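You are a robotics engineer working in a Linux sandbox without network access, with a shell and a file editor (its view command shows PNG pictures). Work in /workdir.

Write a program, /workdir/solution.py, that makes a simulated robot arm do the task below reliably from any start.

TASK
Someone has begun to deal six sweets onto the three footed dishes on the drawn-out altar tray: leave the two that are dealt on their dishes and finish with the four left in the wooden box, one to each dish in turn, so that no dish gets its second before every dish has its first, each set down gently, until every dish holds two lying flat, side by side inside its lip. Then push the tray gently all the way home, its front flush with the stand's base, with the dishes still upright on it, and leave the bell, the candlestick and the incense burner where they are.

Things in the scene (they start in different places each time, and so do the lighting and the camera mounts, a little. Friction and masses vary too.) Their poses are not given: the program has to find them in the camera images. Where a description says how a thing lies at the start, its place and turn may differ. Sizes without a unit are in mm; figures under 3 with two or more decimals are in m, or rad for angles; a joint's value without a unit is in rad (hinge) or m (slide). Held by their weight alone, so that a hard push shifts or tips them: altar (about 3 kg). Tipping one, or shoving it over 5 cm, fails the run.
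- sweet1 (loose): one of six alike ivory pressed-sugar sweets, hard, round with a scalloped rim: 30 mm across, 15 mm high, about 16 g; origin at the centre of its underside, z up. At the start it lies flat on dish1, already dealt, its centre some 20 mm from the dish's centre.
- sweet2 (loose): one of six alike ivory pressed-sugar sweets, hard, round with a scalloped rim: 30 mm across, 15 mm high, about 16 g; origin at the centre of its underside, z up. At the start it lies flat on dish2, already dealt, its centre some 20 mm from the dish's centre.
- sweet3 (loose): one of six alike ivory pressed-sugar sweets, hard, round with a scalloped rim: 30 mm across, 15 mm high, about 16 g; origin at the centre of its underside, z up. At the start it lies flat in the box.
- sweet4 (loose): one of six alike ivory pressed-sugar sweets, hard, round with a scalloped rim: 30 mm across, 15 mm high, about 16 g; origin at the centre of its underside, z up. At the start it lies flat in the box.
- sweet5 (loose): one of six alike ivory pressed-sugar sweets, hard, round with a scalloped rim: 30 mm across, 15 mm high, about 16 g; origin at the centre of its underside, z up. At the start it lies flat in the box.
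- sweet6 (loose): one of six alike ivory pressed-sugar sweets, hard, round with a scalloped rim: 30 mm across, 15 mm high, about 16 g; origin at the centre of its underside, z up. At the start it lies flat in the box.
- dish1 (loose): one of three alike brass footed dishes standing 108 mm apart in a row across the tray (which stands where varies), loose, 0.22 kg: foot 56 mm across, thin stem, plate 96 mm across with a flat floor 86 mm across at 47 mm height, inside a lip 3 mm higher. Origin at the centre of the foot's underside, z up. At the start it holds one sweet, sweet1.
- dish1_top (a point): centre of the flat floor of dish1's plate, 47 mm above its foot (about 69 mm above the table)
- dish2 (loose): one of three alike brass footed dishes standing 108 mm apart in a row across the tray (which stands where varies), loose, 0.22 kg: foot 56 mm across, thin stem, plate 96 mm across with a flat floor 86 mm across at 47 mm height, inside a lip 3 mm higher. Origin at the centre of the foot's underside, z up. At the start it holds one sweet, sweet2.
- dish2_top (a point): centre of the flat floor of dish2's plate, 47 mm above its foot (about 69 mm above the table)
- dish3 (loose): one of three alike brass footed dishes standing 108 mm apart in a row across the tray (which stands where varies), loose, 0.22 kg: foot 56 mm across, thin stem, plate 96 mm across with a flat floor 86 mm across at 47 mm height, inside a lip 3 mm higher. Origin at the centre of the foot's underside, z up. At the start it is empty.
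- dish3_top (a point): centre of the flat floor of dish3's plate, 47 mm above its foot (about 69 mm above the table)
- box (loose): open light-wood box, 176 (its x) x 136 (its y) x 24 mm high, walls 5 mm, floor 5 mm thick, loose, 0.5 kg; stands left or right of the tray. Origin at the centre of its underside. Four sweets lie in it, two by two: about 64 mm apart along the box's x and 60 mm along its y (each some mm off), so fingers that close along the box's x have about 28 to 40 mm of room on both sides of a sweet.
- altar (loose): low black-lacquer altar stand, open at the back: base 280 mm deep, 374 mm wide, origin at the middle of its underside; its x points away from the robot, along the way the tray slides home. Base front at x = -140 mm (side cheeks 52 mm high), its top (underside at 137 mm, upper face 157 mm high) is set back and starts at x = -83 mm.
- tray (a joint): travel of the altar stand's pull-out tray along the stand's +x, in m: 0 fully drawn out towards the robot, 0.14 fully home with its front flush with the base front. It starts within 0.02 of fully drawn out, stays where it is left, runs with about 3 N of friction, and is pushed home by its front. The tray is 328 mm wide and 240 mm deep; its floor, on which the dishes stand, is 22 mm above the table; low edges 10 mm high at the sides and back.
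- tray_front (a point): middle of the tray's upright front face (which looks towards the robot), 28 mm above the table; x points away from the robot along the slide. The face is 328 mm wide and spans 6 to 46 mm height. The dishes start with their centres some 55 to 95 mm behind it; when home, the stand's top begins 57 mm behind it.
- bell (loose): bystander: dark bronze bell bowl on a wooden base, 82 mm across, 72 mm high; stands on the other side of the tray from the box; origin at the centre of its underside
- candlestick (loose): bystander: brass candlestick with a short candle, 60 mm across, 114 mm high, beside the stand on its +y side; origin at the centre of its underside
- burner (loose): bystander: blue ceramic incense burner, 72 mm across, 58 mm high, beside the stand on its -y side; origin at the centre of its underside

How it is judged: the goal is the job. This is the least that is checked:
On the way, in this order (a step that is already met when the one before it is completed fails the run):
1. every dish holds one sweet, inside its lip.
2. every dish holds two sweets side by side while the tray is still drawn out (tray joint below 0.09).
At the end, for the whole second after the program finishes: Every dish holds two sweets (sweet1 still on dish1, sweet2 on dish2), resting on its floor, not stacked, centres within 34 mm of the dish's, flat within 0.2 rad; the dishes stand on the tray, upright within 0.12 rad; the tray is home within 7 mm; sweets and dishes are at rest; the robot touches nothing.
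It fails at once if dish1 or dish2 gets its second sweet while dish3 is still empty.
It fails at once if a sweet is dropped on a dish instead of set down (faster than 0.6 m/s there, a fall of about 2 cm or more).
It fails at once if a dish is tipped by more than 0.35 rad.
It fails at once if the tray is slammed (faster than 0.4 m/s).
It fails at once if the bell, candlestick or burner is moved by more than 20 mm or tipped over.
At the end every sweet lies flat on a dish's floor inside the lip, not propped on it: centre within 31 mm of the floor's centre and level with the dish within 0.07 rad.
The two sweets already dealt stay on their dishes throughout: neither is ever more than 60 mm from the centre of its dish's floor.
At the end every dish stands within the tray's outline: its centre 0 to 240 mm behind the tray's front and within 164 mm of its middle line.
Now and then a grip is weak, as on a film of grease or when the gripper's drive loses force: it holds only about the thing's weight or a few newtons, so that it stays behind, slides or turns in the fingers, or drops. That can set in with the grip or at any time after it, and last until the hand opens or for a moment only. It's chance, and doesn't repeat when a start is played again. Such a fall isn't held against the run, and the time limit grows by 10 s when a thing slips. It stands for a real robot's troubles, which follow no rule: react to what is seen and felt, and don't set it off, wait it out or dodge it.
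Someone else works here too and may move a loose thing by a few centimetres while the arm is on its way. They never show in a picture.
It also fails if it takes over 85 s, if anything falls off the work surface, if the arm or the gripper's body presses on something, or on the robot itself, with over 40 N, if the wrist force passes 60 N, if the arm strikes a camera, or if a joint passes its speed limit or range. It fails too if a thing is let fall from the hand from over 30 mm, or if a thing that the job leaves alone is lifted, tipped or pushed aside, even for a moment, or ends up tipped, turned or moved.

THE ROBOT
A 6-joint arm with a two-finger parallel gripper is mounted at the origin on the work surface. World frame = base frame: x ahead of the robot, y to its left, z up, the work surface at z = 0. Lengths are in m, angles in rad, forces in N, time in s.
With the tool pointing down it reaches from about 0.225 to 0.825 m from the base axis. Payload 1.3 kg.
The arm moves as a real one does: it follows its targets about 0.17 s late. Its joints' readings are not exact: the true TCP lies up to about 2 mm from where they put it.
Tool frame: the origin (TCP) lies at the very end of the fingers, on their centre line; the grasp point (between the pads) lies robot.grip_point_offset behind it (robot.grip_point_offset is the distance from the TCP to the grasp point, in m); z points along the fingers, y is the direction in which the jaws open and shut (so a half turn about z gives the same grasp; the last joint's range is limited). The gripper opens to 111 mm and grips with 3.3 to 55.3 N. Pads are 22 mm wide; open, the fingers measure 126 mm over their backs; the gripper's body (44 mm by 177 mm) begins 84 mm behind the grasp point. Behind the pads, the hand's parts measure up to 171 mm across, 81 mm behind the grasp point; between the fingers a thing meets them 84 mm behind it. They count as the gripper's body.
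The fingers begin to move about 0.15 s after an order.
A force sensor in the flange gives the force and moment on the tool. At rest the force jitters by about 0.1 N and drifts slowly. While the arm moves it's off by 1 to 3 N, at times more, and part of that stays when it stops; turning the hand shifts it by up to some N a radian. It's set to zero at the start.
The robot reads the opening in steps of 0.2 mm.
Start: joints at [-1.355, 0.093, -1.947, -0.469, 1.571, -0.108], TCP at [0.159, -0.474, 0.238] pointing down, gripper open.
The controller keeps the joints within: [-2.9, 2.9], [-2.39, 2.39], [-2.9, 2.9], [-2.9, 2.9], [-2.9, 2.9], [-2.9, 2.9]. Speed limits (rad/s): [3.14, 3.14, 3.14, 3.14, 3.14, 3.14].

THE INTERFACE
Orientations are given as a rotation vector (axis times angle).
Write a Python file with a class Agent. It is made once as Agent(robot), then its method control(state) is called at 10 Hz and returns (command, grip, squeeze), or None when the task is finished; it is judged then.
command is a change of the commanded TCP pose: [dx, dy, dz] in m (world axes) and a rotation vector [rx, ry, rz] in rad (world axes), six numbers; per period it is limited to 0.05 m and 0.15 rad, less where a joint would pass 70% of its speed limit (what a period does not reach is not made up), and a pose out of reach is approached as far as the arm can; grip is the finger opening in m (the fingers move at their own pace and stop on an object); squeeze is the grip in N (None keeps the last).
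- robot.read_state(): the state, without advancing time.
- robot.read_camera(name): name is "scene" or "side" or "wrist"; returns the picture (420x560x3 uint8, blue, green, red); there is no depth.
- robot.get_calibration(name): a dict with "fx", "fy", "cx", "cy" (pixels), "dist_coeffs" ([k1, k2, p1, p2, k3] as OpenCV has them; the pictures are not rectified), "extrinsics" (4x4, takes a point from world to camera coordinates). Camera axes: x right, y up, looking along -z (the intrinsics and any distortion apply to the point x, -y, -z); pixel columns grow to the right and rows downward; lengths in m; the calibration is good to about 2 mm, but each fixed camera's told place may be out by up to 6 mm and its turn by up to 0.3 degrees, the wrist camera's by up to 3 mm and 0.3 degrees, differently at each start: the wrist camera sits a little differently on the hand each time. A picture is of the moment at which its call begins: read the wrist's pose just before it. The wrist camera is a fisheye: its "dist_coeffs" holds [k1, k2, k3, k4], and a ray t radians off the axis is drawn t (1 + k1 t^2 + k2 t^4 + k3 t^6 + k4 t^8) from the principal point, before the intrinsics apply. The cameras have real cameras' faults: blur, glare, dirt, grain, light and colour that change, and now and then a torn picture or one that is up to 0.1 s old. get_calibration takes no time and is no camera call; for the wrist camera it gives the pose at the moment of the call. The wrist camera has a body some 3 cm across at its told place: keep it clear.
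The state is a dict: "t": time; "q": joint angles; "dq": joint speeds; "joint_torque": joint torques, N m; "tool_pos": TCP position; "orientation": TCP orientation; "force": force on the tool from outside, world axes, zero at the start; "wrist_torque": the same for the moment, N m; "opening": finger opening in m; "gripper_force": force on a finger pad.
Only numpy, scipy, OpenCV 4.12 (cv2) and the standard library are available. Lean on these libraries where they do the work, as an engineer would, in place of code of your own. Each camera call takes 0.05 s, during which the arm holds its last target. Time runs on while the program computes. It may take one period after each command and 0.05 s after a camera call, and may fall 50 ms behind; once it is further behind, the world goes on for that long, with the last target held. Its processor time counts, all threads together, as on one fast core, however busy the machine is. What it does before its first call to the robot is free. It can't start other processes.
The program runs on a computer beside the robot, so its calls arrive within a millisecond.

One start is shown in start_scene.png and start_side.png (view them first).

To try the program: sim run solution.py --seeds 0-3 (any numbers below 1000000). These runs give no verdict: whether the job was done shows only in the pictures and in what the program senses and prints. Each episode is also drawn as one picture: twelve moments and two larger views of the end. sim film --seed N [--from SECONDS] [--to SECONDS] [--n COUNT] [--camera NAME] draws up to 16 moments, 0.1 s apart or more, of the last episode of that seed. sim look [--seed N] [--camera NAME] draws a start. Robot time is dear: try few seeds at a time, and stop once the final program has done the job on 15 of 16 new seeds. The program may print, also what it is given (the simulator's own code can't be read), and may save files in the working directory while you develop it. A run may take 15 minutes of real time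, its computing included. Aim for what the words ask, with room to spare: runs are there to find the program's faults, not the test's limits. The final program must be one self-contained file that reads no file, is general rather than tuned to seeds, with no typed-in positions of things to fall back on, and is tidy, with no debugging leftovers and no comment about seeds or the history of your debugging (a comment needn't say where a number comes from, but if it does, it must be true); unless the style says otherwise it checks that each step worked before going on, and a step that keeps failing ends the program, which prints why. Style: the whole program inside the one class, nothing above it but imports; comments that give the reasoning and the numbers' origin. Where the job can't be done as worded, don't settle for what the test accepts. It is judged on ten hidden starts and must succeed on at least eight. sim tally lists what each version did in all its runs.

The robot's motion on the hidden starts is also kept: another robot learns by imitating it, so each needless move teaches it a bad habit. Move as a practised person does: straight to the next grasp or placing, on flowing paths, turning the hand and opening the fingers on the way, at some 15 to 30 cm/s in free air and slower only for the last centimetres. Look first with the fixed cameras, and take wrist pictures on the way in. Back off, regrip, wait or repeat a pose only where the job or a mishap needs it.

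View /workdir/start_scene.png

View /workdir/start_side.png

```bash
cd /workdir; ls -la; sim --help; nproc; python3 -c "import cv2,scipy,numpy;print(cv2.__version__,scipy.__version__,numpy.__version__)"; pip list 2>/dev/null
```

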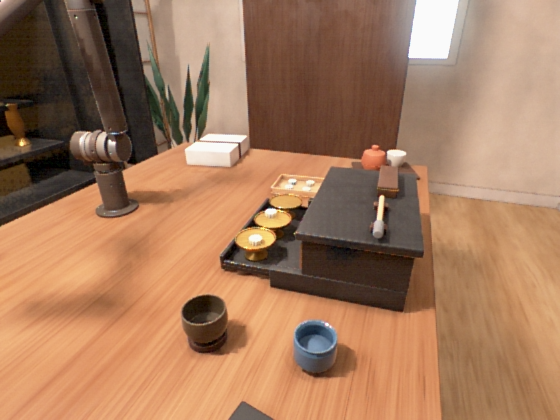

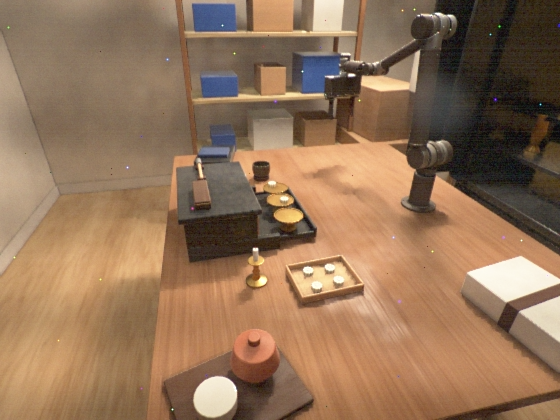

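```text
total 656
drwxr-xr-x  3 agent agent   4096 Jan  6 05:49 .
drwxr-xr-x 23 root  root    4096 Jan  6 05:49 ..
drwxr-xr-x  2 agent agent   4096 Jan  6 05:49 pics
-rw-r--r--  1 agent agent 298610 Jan  1  1970 start_scene.png
-rw-r--r--  1 agent agent 357763 Jan  1  1970 start_side.png
usage: sim [-h] {run,look,film,tally} ...

positional arguments:
  {run,look,film,tally}

options:
  -h, --help            show this help message and exit
4
4.12.0 1.16.1 2.3.5
```

```bash
cd /workdir; for c in run look film tally; do sim $c --help; done; ls pics; sim look --seed 1; sim look --seed 1 --camera wrist; ls pics
```

```text
usage: sim run [-h] [--seeds SEEDS] [--film] program

positional arguments:
  program

options:
  -h, --help     show this help message and exit
  --seeds SEEDS
  --film
usage: sim look [-h] [--seed SEED] [--camera CAMERA]

options:
  -h, --help       show this help message and exit
  --seed SEED
  --camera CAMERA
usage: sim film [-h] [--seed SEED] [--from START] [--to STOP] [--n N]
                [--camera CAMERA]

options:
  -h, --help       show this help message and exit
  --seed SEED
  --from START
  --to STOP
  --n N
  --camera CAMERA
usage: sim tally [-h] [program]

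positional arguments:
  program

options:
  -h, --help  show this help message and exit
picture: /workdir/pics/look_1.png
picture: /workdir/pics/look_2.png
look_1.png
look_2.png
```

View /workdir/pics/look_1.png

View /workdir/pics/look_2.png

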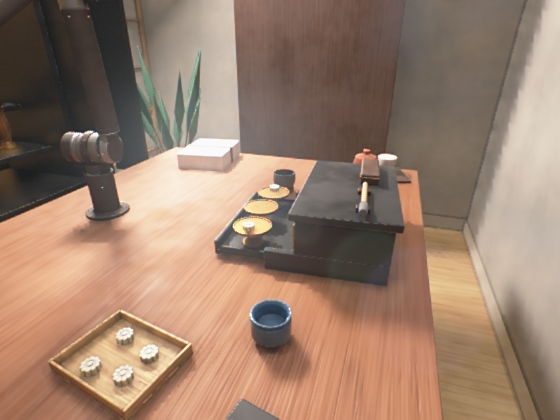

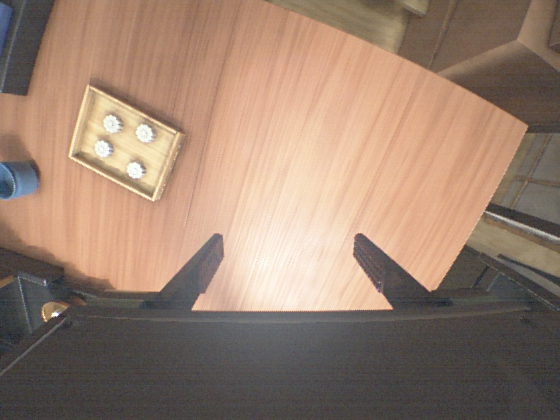

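```bash
cd /workdir; mkdir -p data dev; cat > dev/probe0.py <<'E'
import numpy as np, pickle, os, time
class Agent:
    def __init__(s, robot):
        s.r=robot
    def control(s, st):
        r=s.r
        d={'state':st,'off':r.grip_point_offset}
        for n in ('scene','side','wrist'):
            d[n]=(r.get_calibration(n),[r.read_camera(n) for _ in range(2)])
        k=len([f for f in os.listdir('/workdir/data') if f.startswith('s0_')])
        pickle.dump(d,open('/workdir/data/s0_%d_%d.pkl'%(k,os.getpid()),'wb'))
        np.set_printoptions(precision=4,suppress=True)
        print(k,st,r.grip_point_offset,[a for a in dir(r) if a[0]!='_'])
        for n in ('scene','side','wrist'): print(n,d[n][0])
        return None
E
time sim run dev/probe0.py --seeds 0-1; ls data pics
```

```text
seed 0: ran (1.6 s)
  peaks (forces smoothed over 0.04 s; joint_speed as a share of its limit): {'wrist_N': 1.9, 'joint_speed': 0.02}
  printed:
    1 {'t': 0.0, 'q': array([-1.3548,  0.1039, -1.9538, -0.4595,  1.5678, -0.1076]), 'dq': array([ 0.0048, -0.039 ,  0.0503, -0.0628, -0.0073, -0.0009]), 'joint_torque': array([  0.0084, -10.5877,   8.0754,  -1.8321,  -0.0017,   0.0041]), 'tool_pos': array([ 0.1574, -0.4699,  0.2285]), 'orientation': array([-2.5371,  1.825 ,  0.0351]), 'force': array([0., 0., 0.]), 'wrist_torque': array([-0.    , -0.0004,  0.0003]), 'gripper_force': 0.0, 'opening': 0.111054} 0.0115 ['IKError', 'get_calibration', 'grip_point_offset', 'read_camera', 'read_state']
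    scene {'fx': 341.8625, 'fy': 341.38124999999997, 'cx': 283.56, 'cy': 212.11625, 'dist_coeffs': array([-0.0551,  0.0623, -0.0006,  0.0009, -0.0206]), 'extrinsics': array([[ 0.952 ,  0.3061,  0.    , -0.5577],
           [-0.145 ,  0.4507,  0.8808,  0.0092],
           [ 0.2696, -0.8385,  0.4735, -1.0745],
           [ 0.    ,  0.    ,  0.    ,  1.    ]])}
    side {'fx': 344.3475, 'fy': 343.9275, 'cx': 276.805, 'cy': 211.69625, 'dist_coeffs': array([-0.0525,  0.0642,  0.0005,  0.0004, -0.0226]), 'extrinsics': array([[-0.9766,  0.2141,  0.0185,  0.5661],
           [-0.0827, -0.4538,  0.8872, -0.0003],
           [ 0.1983,  0.865 ,  0.4609, -1.3151],
           [ 0.    ,  0.    ,  0.    ,  1.    ]])}
    wrist {'fx': 207.41875000000002, 'fy': 207.9, 'cx': 279.5, 'cy': 209.5, 'dist_coeffs': array([0.3497, 0.0012, 0.    , 0.    ]), 'extrinsics': array([[-0.9479, -0.3185,  0.0004,  0.0094],
           [ 0.3046, -0.907 , -0.2907, -0.4364],
           [ 0.0929, -0.2754,  0.9568, -0.5413],
           [ 0.    ,  0.    ,  0.    ,  1.    ]])}
seed 1: ran (1.6 s)
  peaks (forces smoothed over 0.04 s; joint_speed as a share of its limit): {'wrist_N': 1.9, 'joint_speed': 0.02}
  printed:
    0 {'t': 0.0, 'q': array([-1.3548,  0.1039, -1.9538, -0.4595,  1.5678, -0.1076]), 'dq': array([ 0.0041, -0.0385,  0.0504, -0.0624, -0.0054, -0.0001]), 'joint_torque': array([  0.0106, -10.6011,   8.0804,  -1.8306,   0.0095,   0.0095]), 'tool_pos': array([ 0.1574, -0.4699,  0.2285]), 'orientation': array([-2.5371,  1.825 ,  0.0351]), 'force': array([0., 0., 0.]), 'wrist_torque': array([0.0051, 0.0034, 0.0019]), 'gripper_force': 0.0, 'opening': 0.111054} 0.0115 ['IKError', 'get_calibration', 'grip_point_offset', 'read_camera', 'read_state']
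    scene {'fx': 341.8625, 'fy': 341.38124999999997, 'cx': 283.56, 'cy': 212.11625, 'dist_coeffs': array([-0.0551,  0.0623, -0.0006,  0.0009, -0.0206]), 'extrinsics': array([[ 0.9525,  0.3045,  0.0078, -0.559 ],
           [-0.1379,  0.4082,  0.9024,  0.005 ],
           [ 0.2716, -0.8606,  0.4307, -1.0736],
           [ 0.    ,  0.    ,  0.    ,  1.    ]])}
    side {'fx': 344.3475, 'fy': 343.9275, 'cx': 276.805, 'cy': 211.69625, 'dist_coeffs': array([-0.0525,  0.0642,  0.0005,  0.0004, -0.0226]), 'extrinsics': array([[-0.9711,  0.2376, -0.0201,  0.5571],
           [-0.1287, -0.4513,  0.8831,  0.0307],
           [ 0.2008,  0.8602,  0.4688, -1.3359],
           [ 0.    ,  0.    ,  0.    ,  1.    ]])}
    wrist {'fx': 207.41875000000002, 'fy': 207.9, 'cx': 279.5, 'cy': 209.5, 'dist_coeffs': array([0.3497, 0.0012, 0.    , 0.    ]), 'extrinsics': array([[-0.9479, -0.3185,  0.0004,  0.0094],
           [ 0.3046, -0.907 , -0.2907, -0.4364],
           [ 0.0929, -0.2754,  0.9568, -0.5413],
           [ 0.    ,  0.    ,  0.    ,  1.    ]])}
2 run
data:
s0_0_1002.pkl
s0_1_1004.pkl

pics:
look_1.png
look_2.png

real	0m5.106s
user	0m0.026s
sys	0m0.011s
```

```bash
cd /workdir; rm pics/*; for s in 2 3 4 5 6 7 8 9 10 11 12 13; do for c in scene side; do p=$(sim look --seed $s --camera $c | awk '{print $2}'); mv $p data/look_${s}_$c.png; done; done
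python3 -c "
import cv2,numpy as np
for c in ('scene','side'):
    im=[cv2.imread(f'data/look_{s}_{c}.png') for s in range(2,14)]
    cv2.imwrite(f'data/m_{c}.png',np.vstack([np.hstack(im[i:i+3]) for i in range(0,12,3)]))
import pickle,glob
for f in glob.glob('data/s0*'):
    d=pickle.load(open(f,'rb')); T=np.linalg.inv(d['wrist'][0]['extrinsics'])
    from scipy.spatial.transform import Rotation as R
    H=np.eye(4);H[:3,:3]=R.from_rotvec(d['state']['orientation']).as_matrix();H[:3,3]=d['state']['tool_pos']
    np.set_printoptions(precision=4,suppress=True)
    print(H,np.linalg.inv(H)@T, [np.linalg.inv(d[c][0]['extrinsics'])[:3,3] for c in ('scene','side')])
"
```

View /workdir/data/m_scene.png

View /workdir/data/m_side.png

```text
[[ 0.3179 -0.9481 -0.0088  0.1574]
 [-0.9477 -0.318   0.0262 -0.4699]
 [-0.0276  0.     -0.9996  0.2285]
 [ 0.      0.      0.      1.    ]] [[ 0.0004  0.9645  0.2641  0.0748]
 [ 1.     -0.0003 -0.0005 -0.01  ]
 [-0.0004  0.2641 -0.9645 -0.1647]
 [ 0.      0.      0.      1.    ]] [array([ 0.8219, -0.7344,  0.5007]), array([0.8137, 1.0162, 0.596 ])]
[[ 0.3179 -0.9481 -0.0088  0.1574]
 [-0.9477 -0.318   0.0262 -0.4699]
 [-0.0276  0.     -0.9996  0.2285]
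 [ 0.      0.      0.      1.    ]] [[ 0.0004  0.9645  0.2641  0.0748]
 [ 1.     -0.0003 -0.0005 -0.01  ]
 [-0.0004  0.2641 -0.9645 -0.1647]
 [ 0.      0.      0.      1.    ]] [array([ 0.8247, -0.7559,  0.4623]), array([0.8133, 1.0306, 0.6104])]
```

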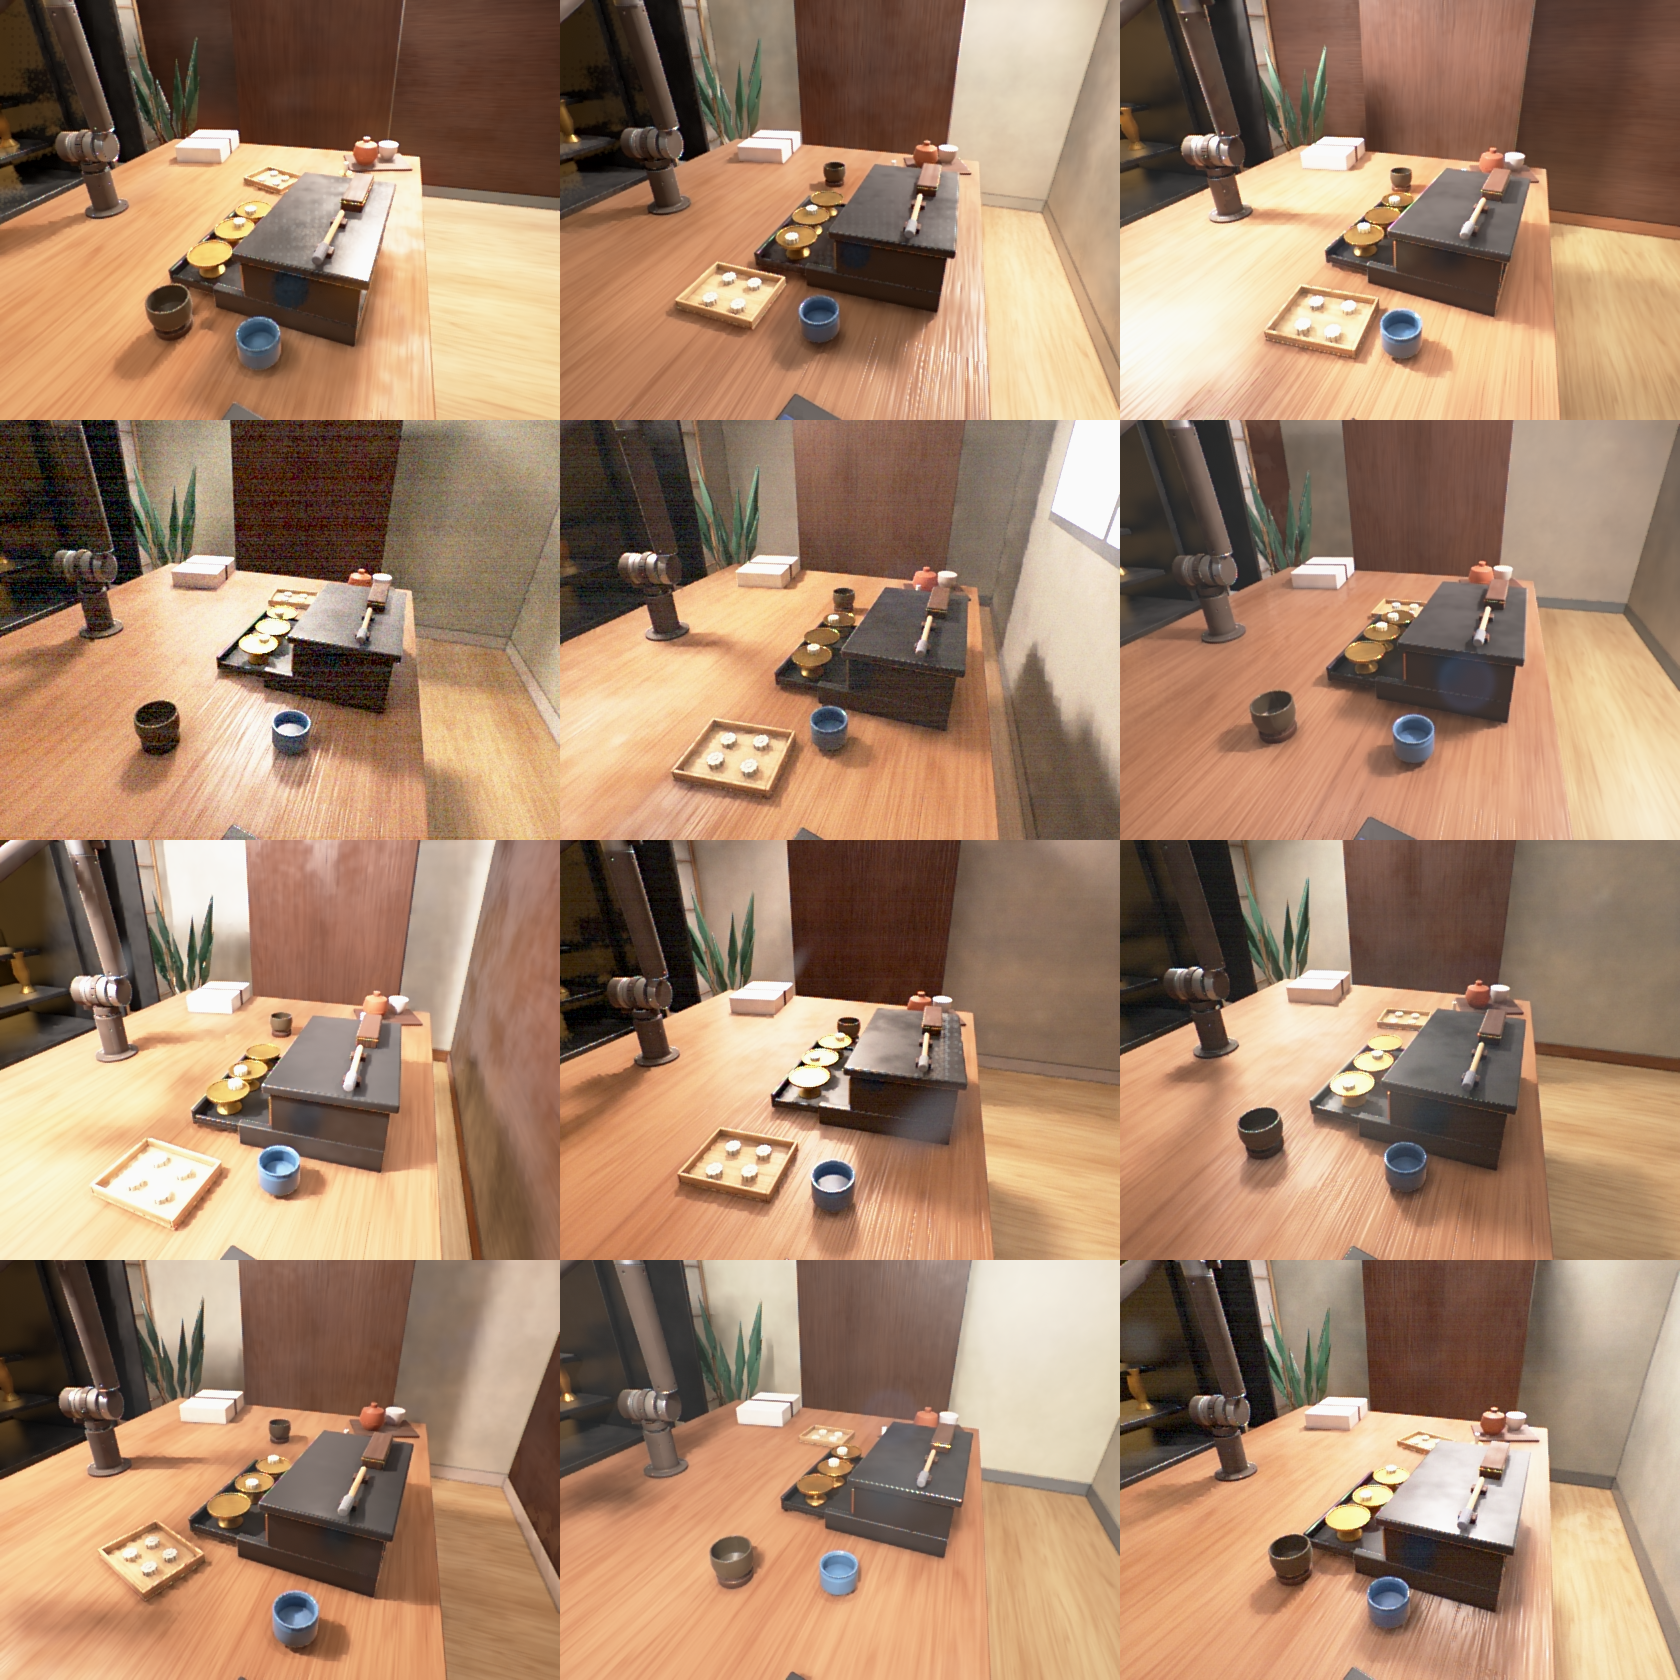

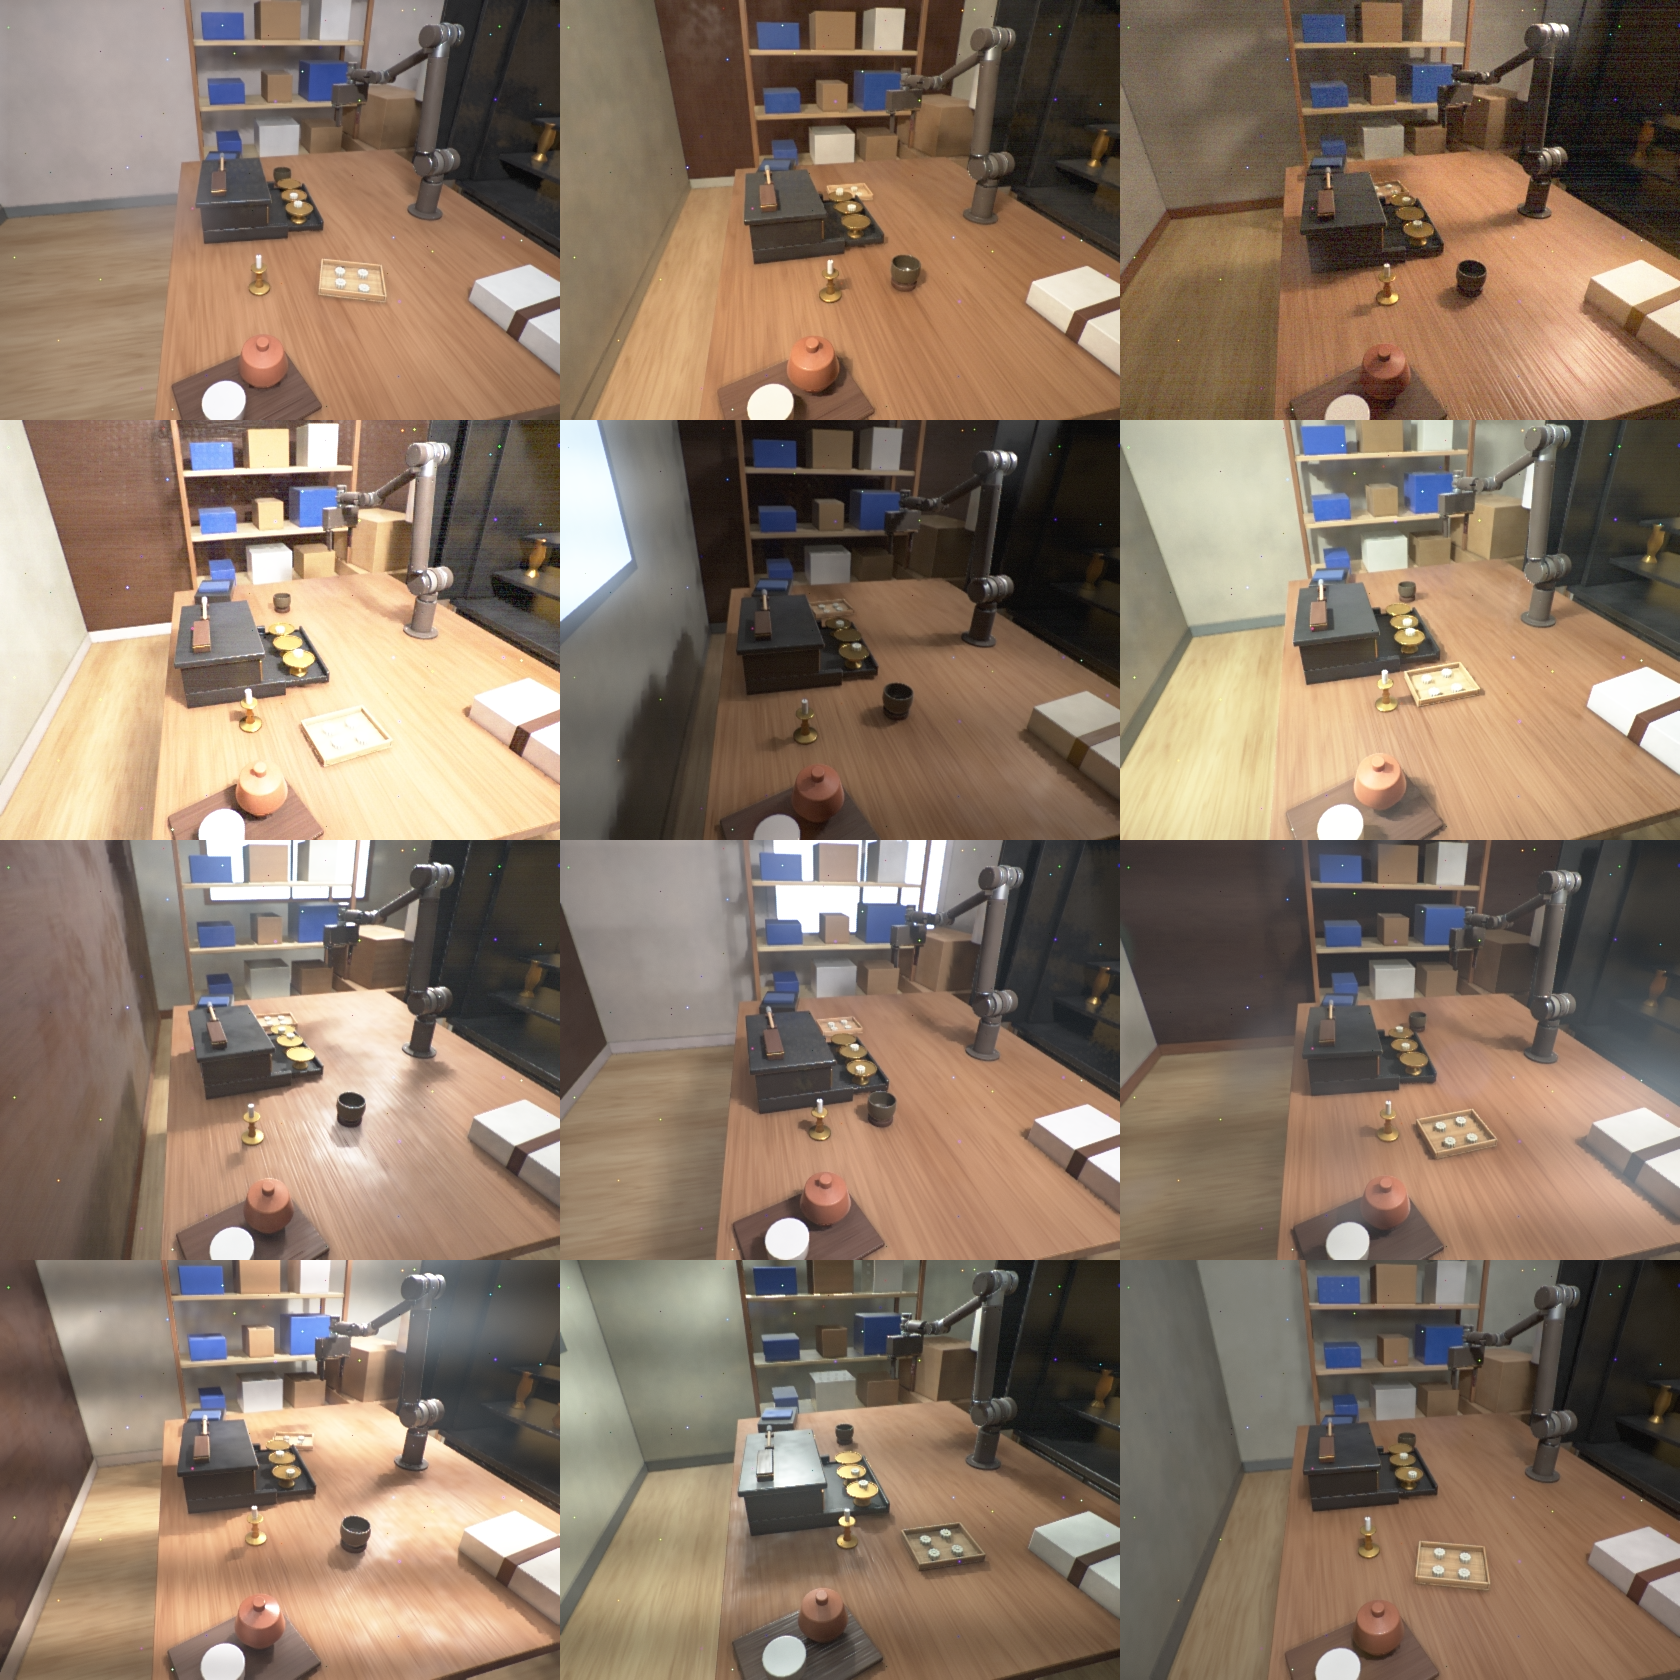

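```bash
cd /workdir; rm data/s0_*; cat > dev/probe0.py <<'E'
import numpy as np, pickle, os, time
class Agent:
    def __init__(s, robot):
        s.r=robot
    def control(s, st):
        r=s.r
        d={'state':st}
        for n in ('scene','side','wrist'):
            d[n]=(r.get_calibration(n),[r.read_camera(n) for _ in range(2)])
        f='/workdir/data/tmp_%d.pkl'%(np.random.default_rng().integers(1e9))
        pickle.dump(d,open(f,'wb'))
        print('LOG',f)
        return None
E
cat > dev/run.sh <<'E'
#!/bin/bash
# usage: run.sh prog seeds prefix
sim run $1 --seeds $2 > /workdir/data/last.txt 2>&1
awk -v p=$3 '/^seed/{s=$2; sub(":","",s)} /LOG/{system("mv " $2 " /workdir/data/" p "_" s ".pkl"); next} {print}' /workdir/data/last.txt
E
chmod +x dev/run.sh; dev/run.sh dev/probe0.py 0-19 s0 | tail -5; ls data
cat > dev/lib.py <<'E'
import numpy as np, cv2, pickle
np.set_printoptions(precision=4,suppress=True,linewidth=170)
def project(cal,P):
    P=np.asarray(P,float); sh=P.shape[:-1]
    E=cal['extrinsics']; c=(P.reshape(-1,3)@E[:3,:3].T+E[:3,3])*[1,-1,-1]
    k=cal['dist_coeffs']
    if len(k)==4:
        r=np.hypot(c[:,0],c[:,1])+1e-9; t=np.arctan2(r,c[:,2]); t2=t*t
        s=t*(1+t2*(k[0]+t2*(k[1]+t2*(k[2]+t2*k[3]))))/r; x,y=c[:,0]*s,c[:,1]*s
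    else:
        a,b=c[:,0]/c[:,2],c[:,1]/c[:,2]; r2=np.minimum(a*a+b*b,1.5); g=1+r2*(k[0]+r2*(k[1]+r2*k[4]))
        x=a*g+2*k[2]*a*b+k[3]*(r2+2*a*a); y=b*g+k[2]*(r2+2*b*b)+2*k[3]*a*b
    return np.stack([x*cal['fx']+cal['cx'],y*cal['fy']+cal['cy']],-1).reshape(*sh,2)
def ortho(cal,im,x0,x1,y0,y1,z,res):
    X,Y=np.meshgrid(np.arange(x0,x1,res),np.arange(y0,y1,res),indexing='ij')
    uv=project(cal,np.stack([X,Y,np.full_like(X,z)],-1)).astype(np.float32)
    return cv2.remap(im,uv,None,cv2.INTER_LINEAR)
def grid(ims,n):
    ims=list(ims)
    while len(ims)%n: ims.append(np.zeros_like(ims[0]))
    return np.vstack([np.hstack(ims[i:i+n]) for i in range(0,len(ims),n)])
E
cat > dev/a.py <<'E'
from lib import *
o=[]
for s in range(8):
    d=pickle.load(open(f'../data/s0_{s}.pkl','rb'))
    for c in ('scene','side'):
        im=ortho(d[c][0],d[c][1][0],0.2,0.9,-0.6,0.6,0.072,0.0025)
        for x in range(0,280,40): im[x,::4]=255
        for y in range(0,480,40): im[::4,y]=255
        o.append(im)
cv2.imwrite('../data/v.png',grid(o,4))
E
cd dev; python3 a.py
```

View /workdir/data/v.png

```text
  printed:
seed 19: ran (1.6 s)
  peaks (forces smoothed over 0.04 s; joint_speed as a share of its limit): {'wrist_N': 1.9, 'joint_speed': 0.02}
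  printed:
20 run
last.txt
look_10_scene.png
look_10_side.png
look_11_scene.png
look_11_side.png
look_12_scene.png
look_12_side.png
look_13_scene.png
look_13_side.png
look_2_scene.png
look_2_side.png
look_3_scene.png
look_3_side.png
look_4_scene.png
look_4_side.png
look_5_scene.png
look_5_side.png
look_6_scene.png
look_6_side.png
look_7_scene.png
look_7_side.png
look_8_scene.png
look_8_side.png
look_9_scene.png
look_9_side.png
m_scene.png
m_side.png
s0_0.pkl
s0_1.pkl
s0_10.pkl
s0_11.pkl
s0_12.pkl
s0_13.pkl
s0_14.pkl
s0_15.pkl
s0_16.pkl
s0_17.pkl
s0_18.pkl
s0_19.pkl
s0_2.pkl
s0_3.pkl
s0_4.pkl
s0_5.pkl
s0_6.pkl
s0_7.pkl
s0_8.pkl
s0_9.pkl
```

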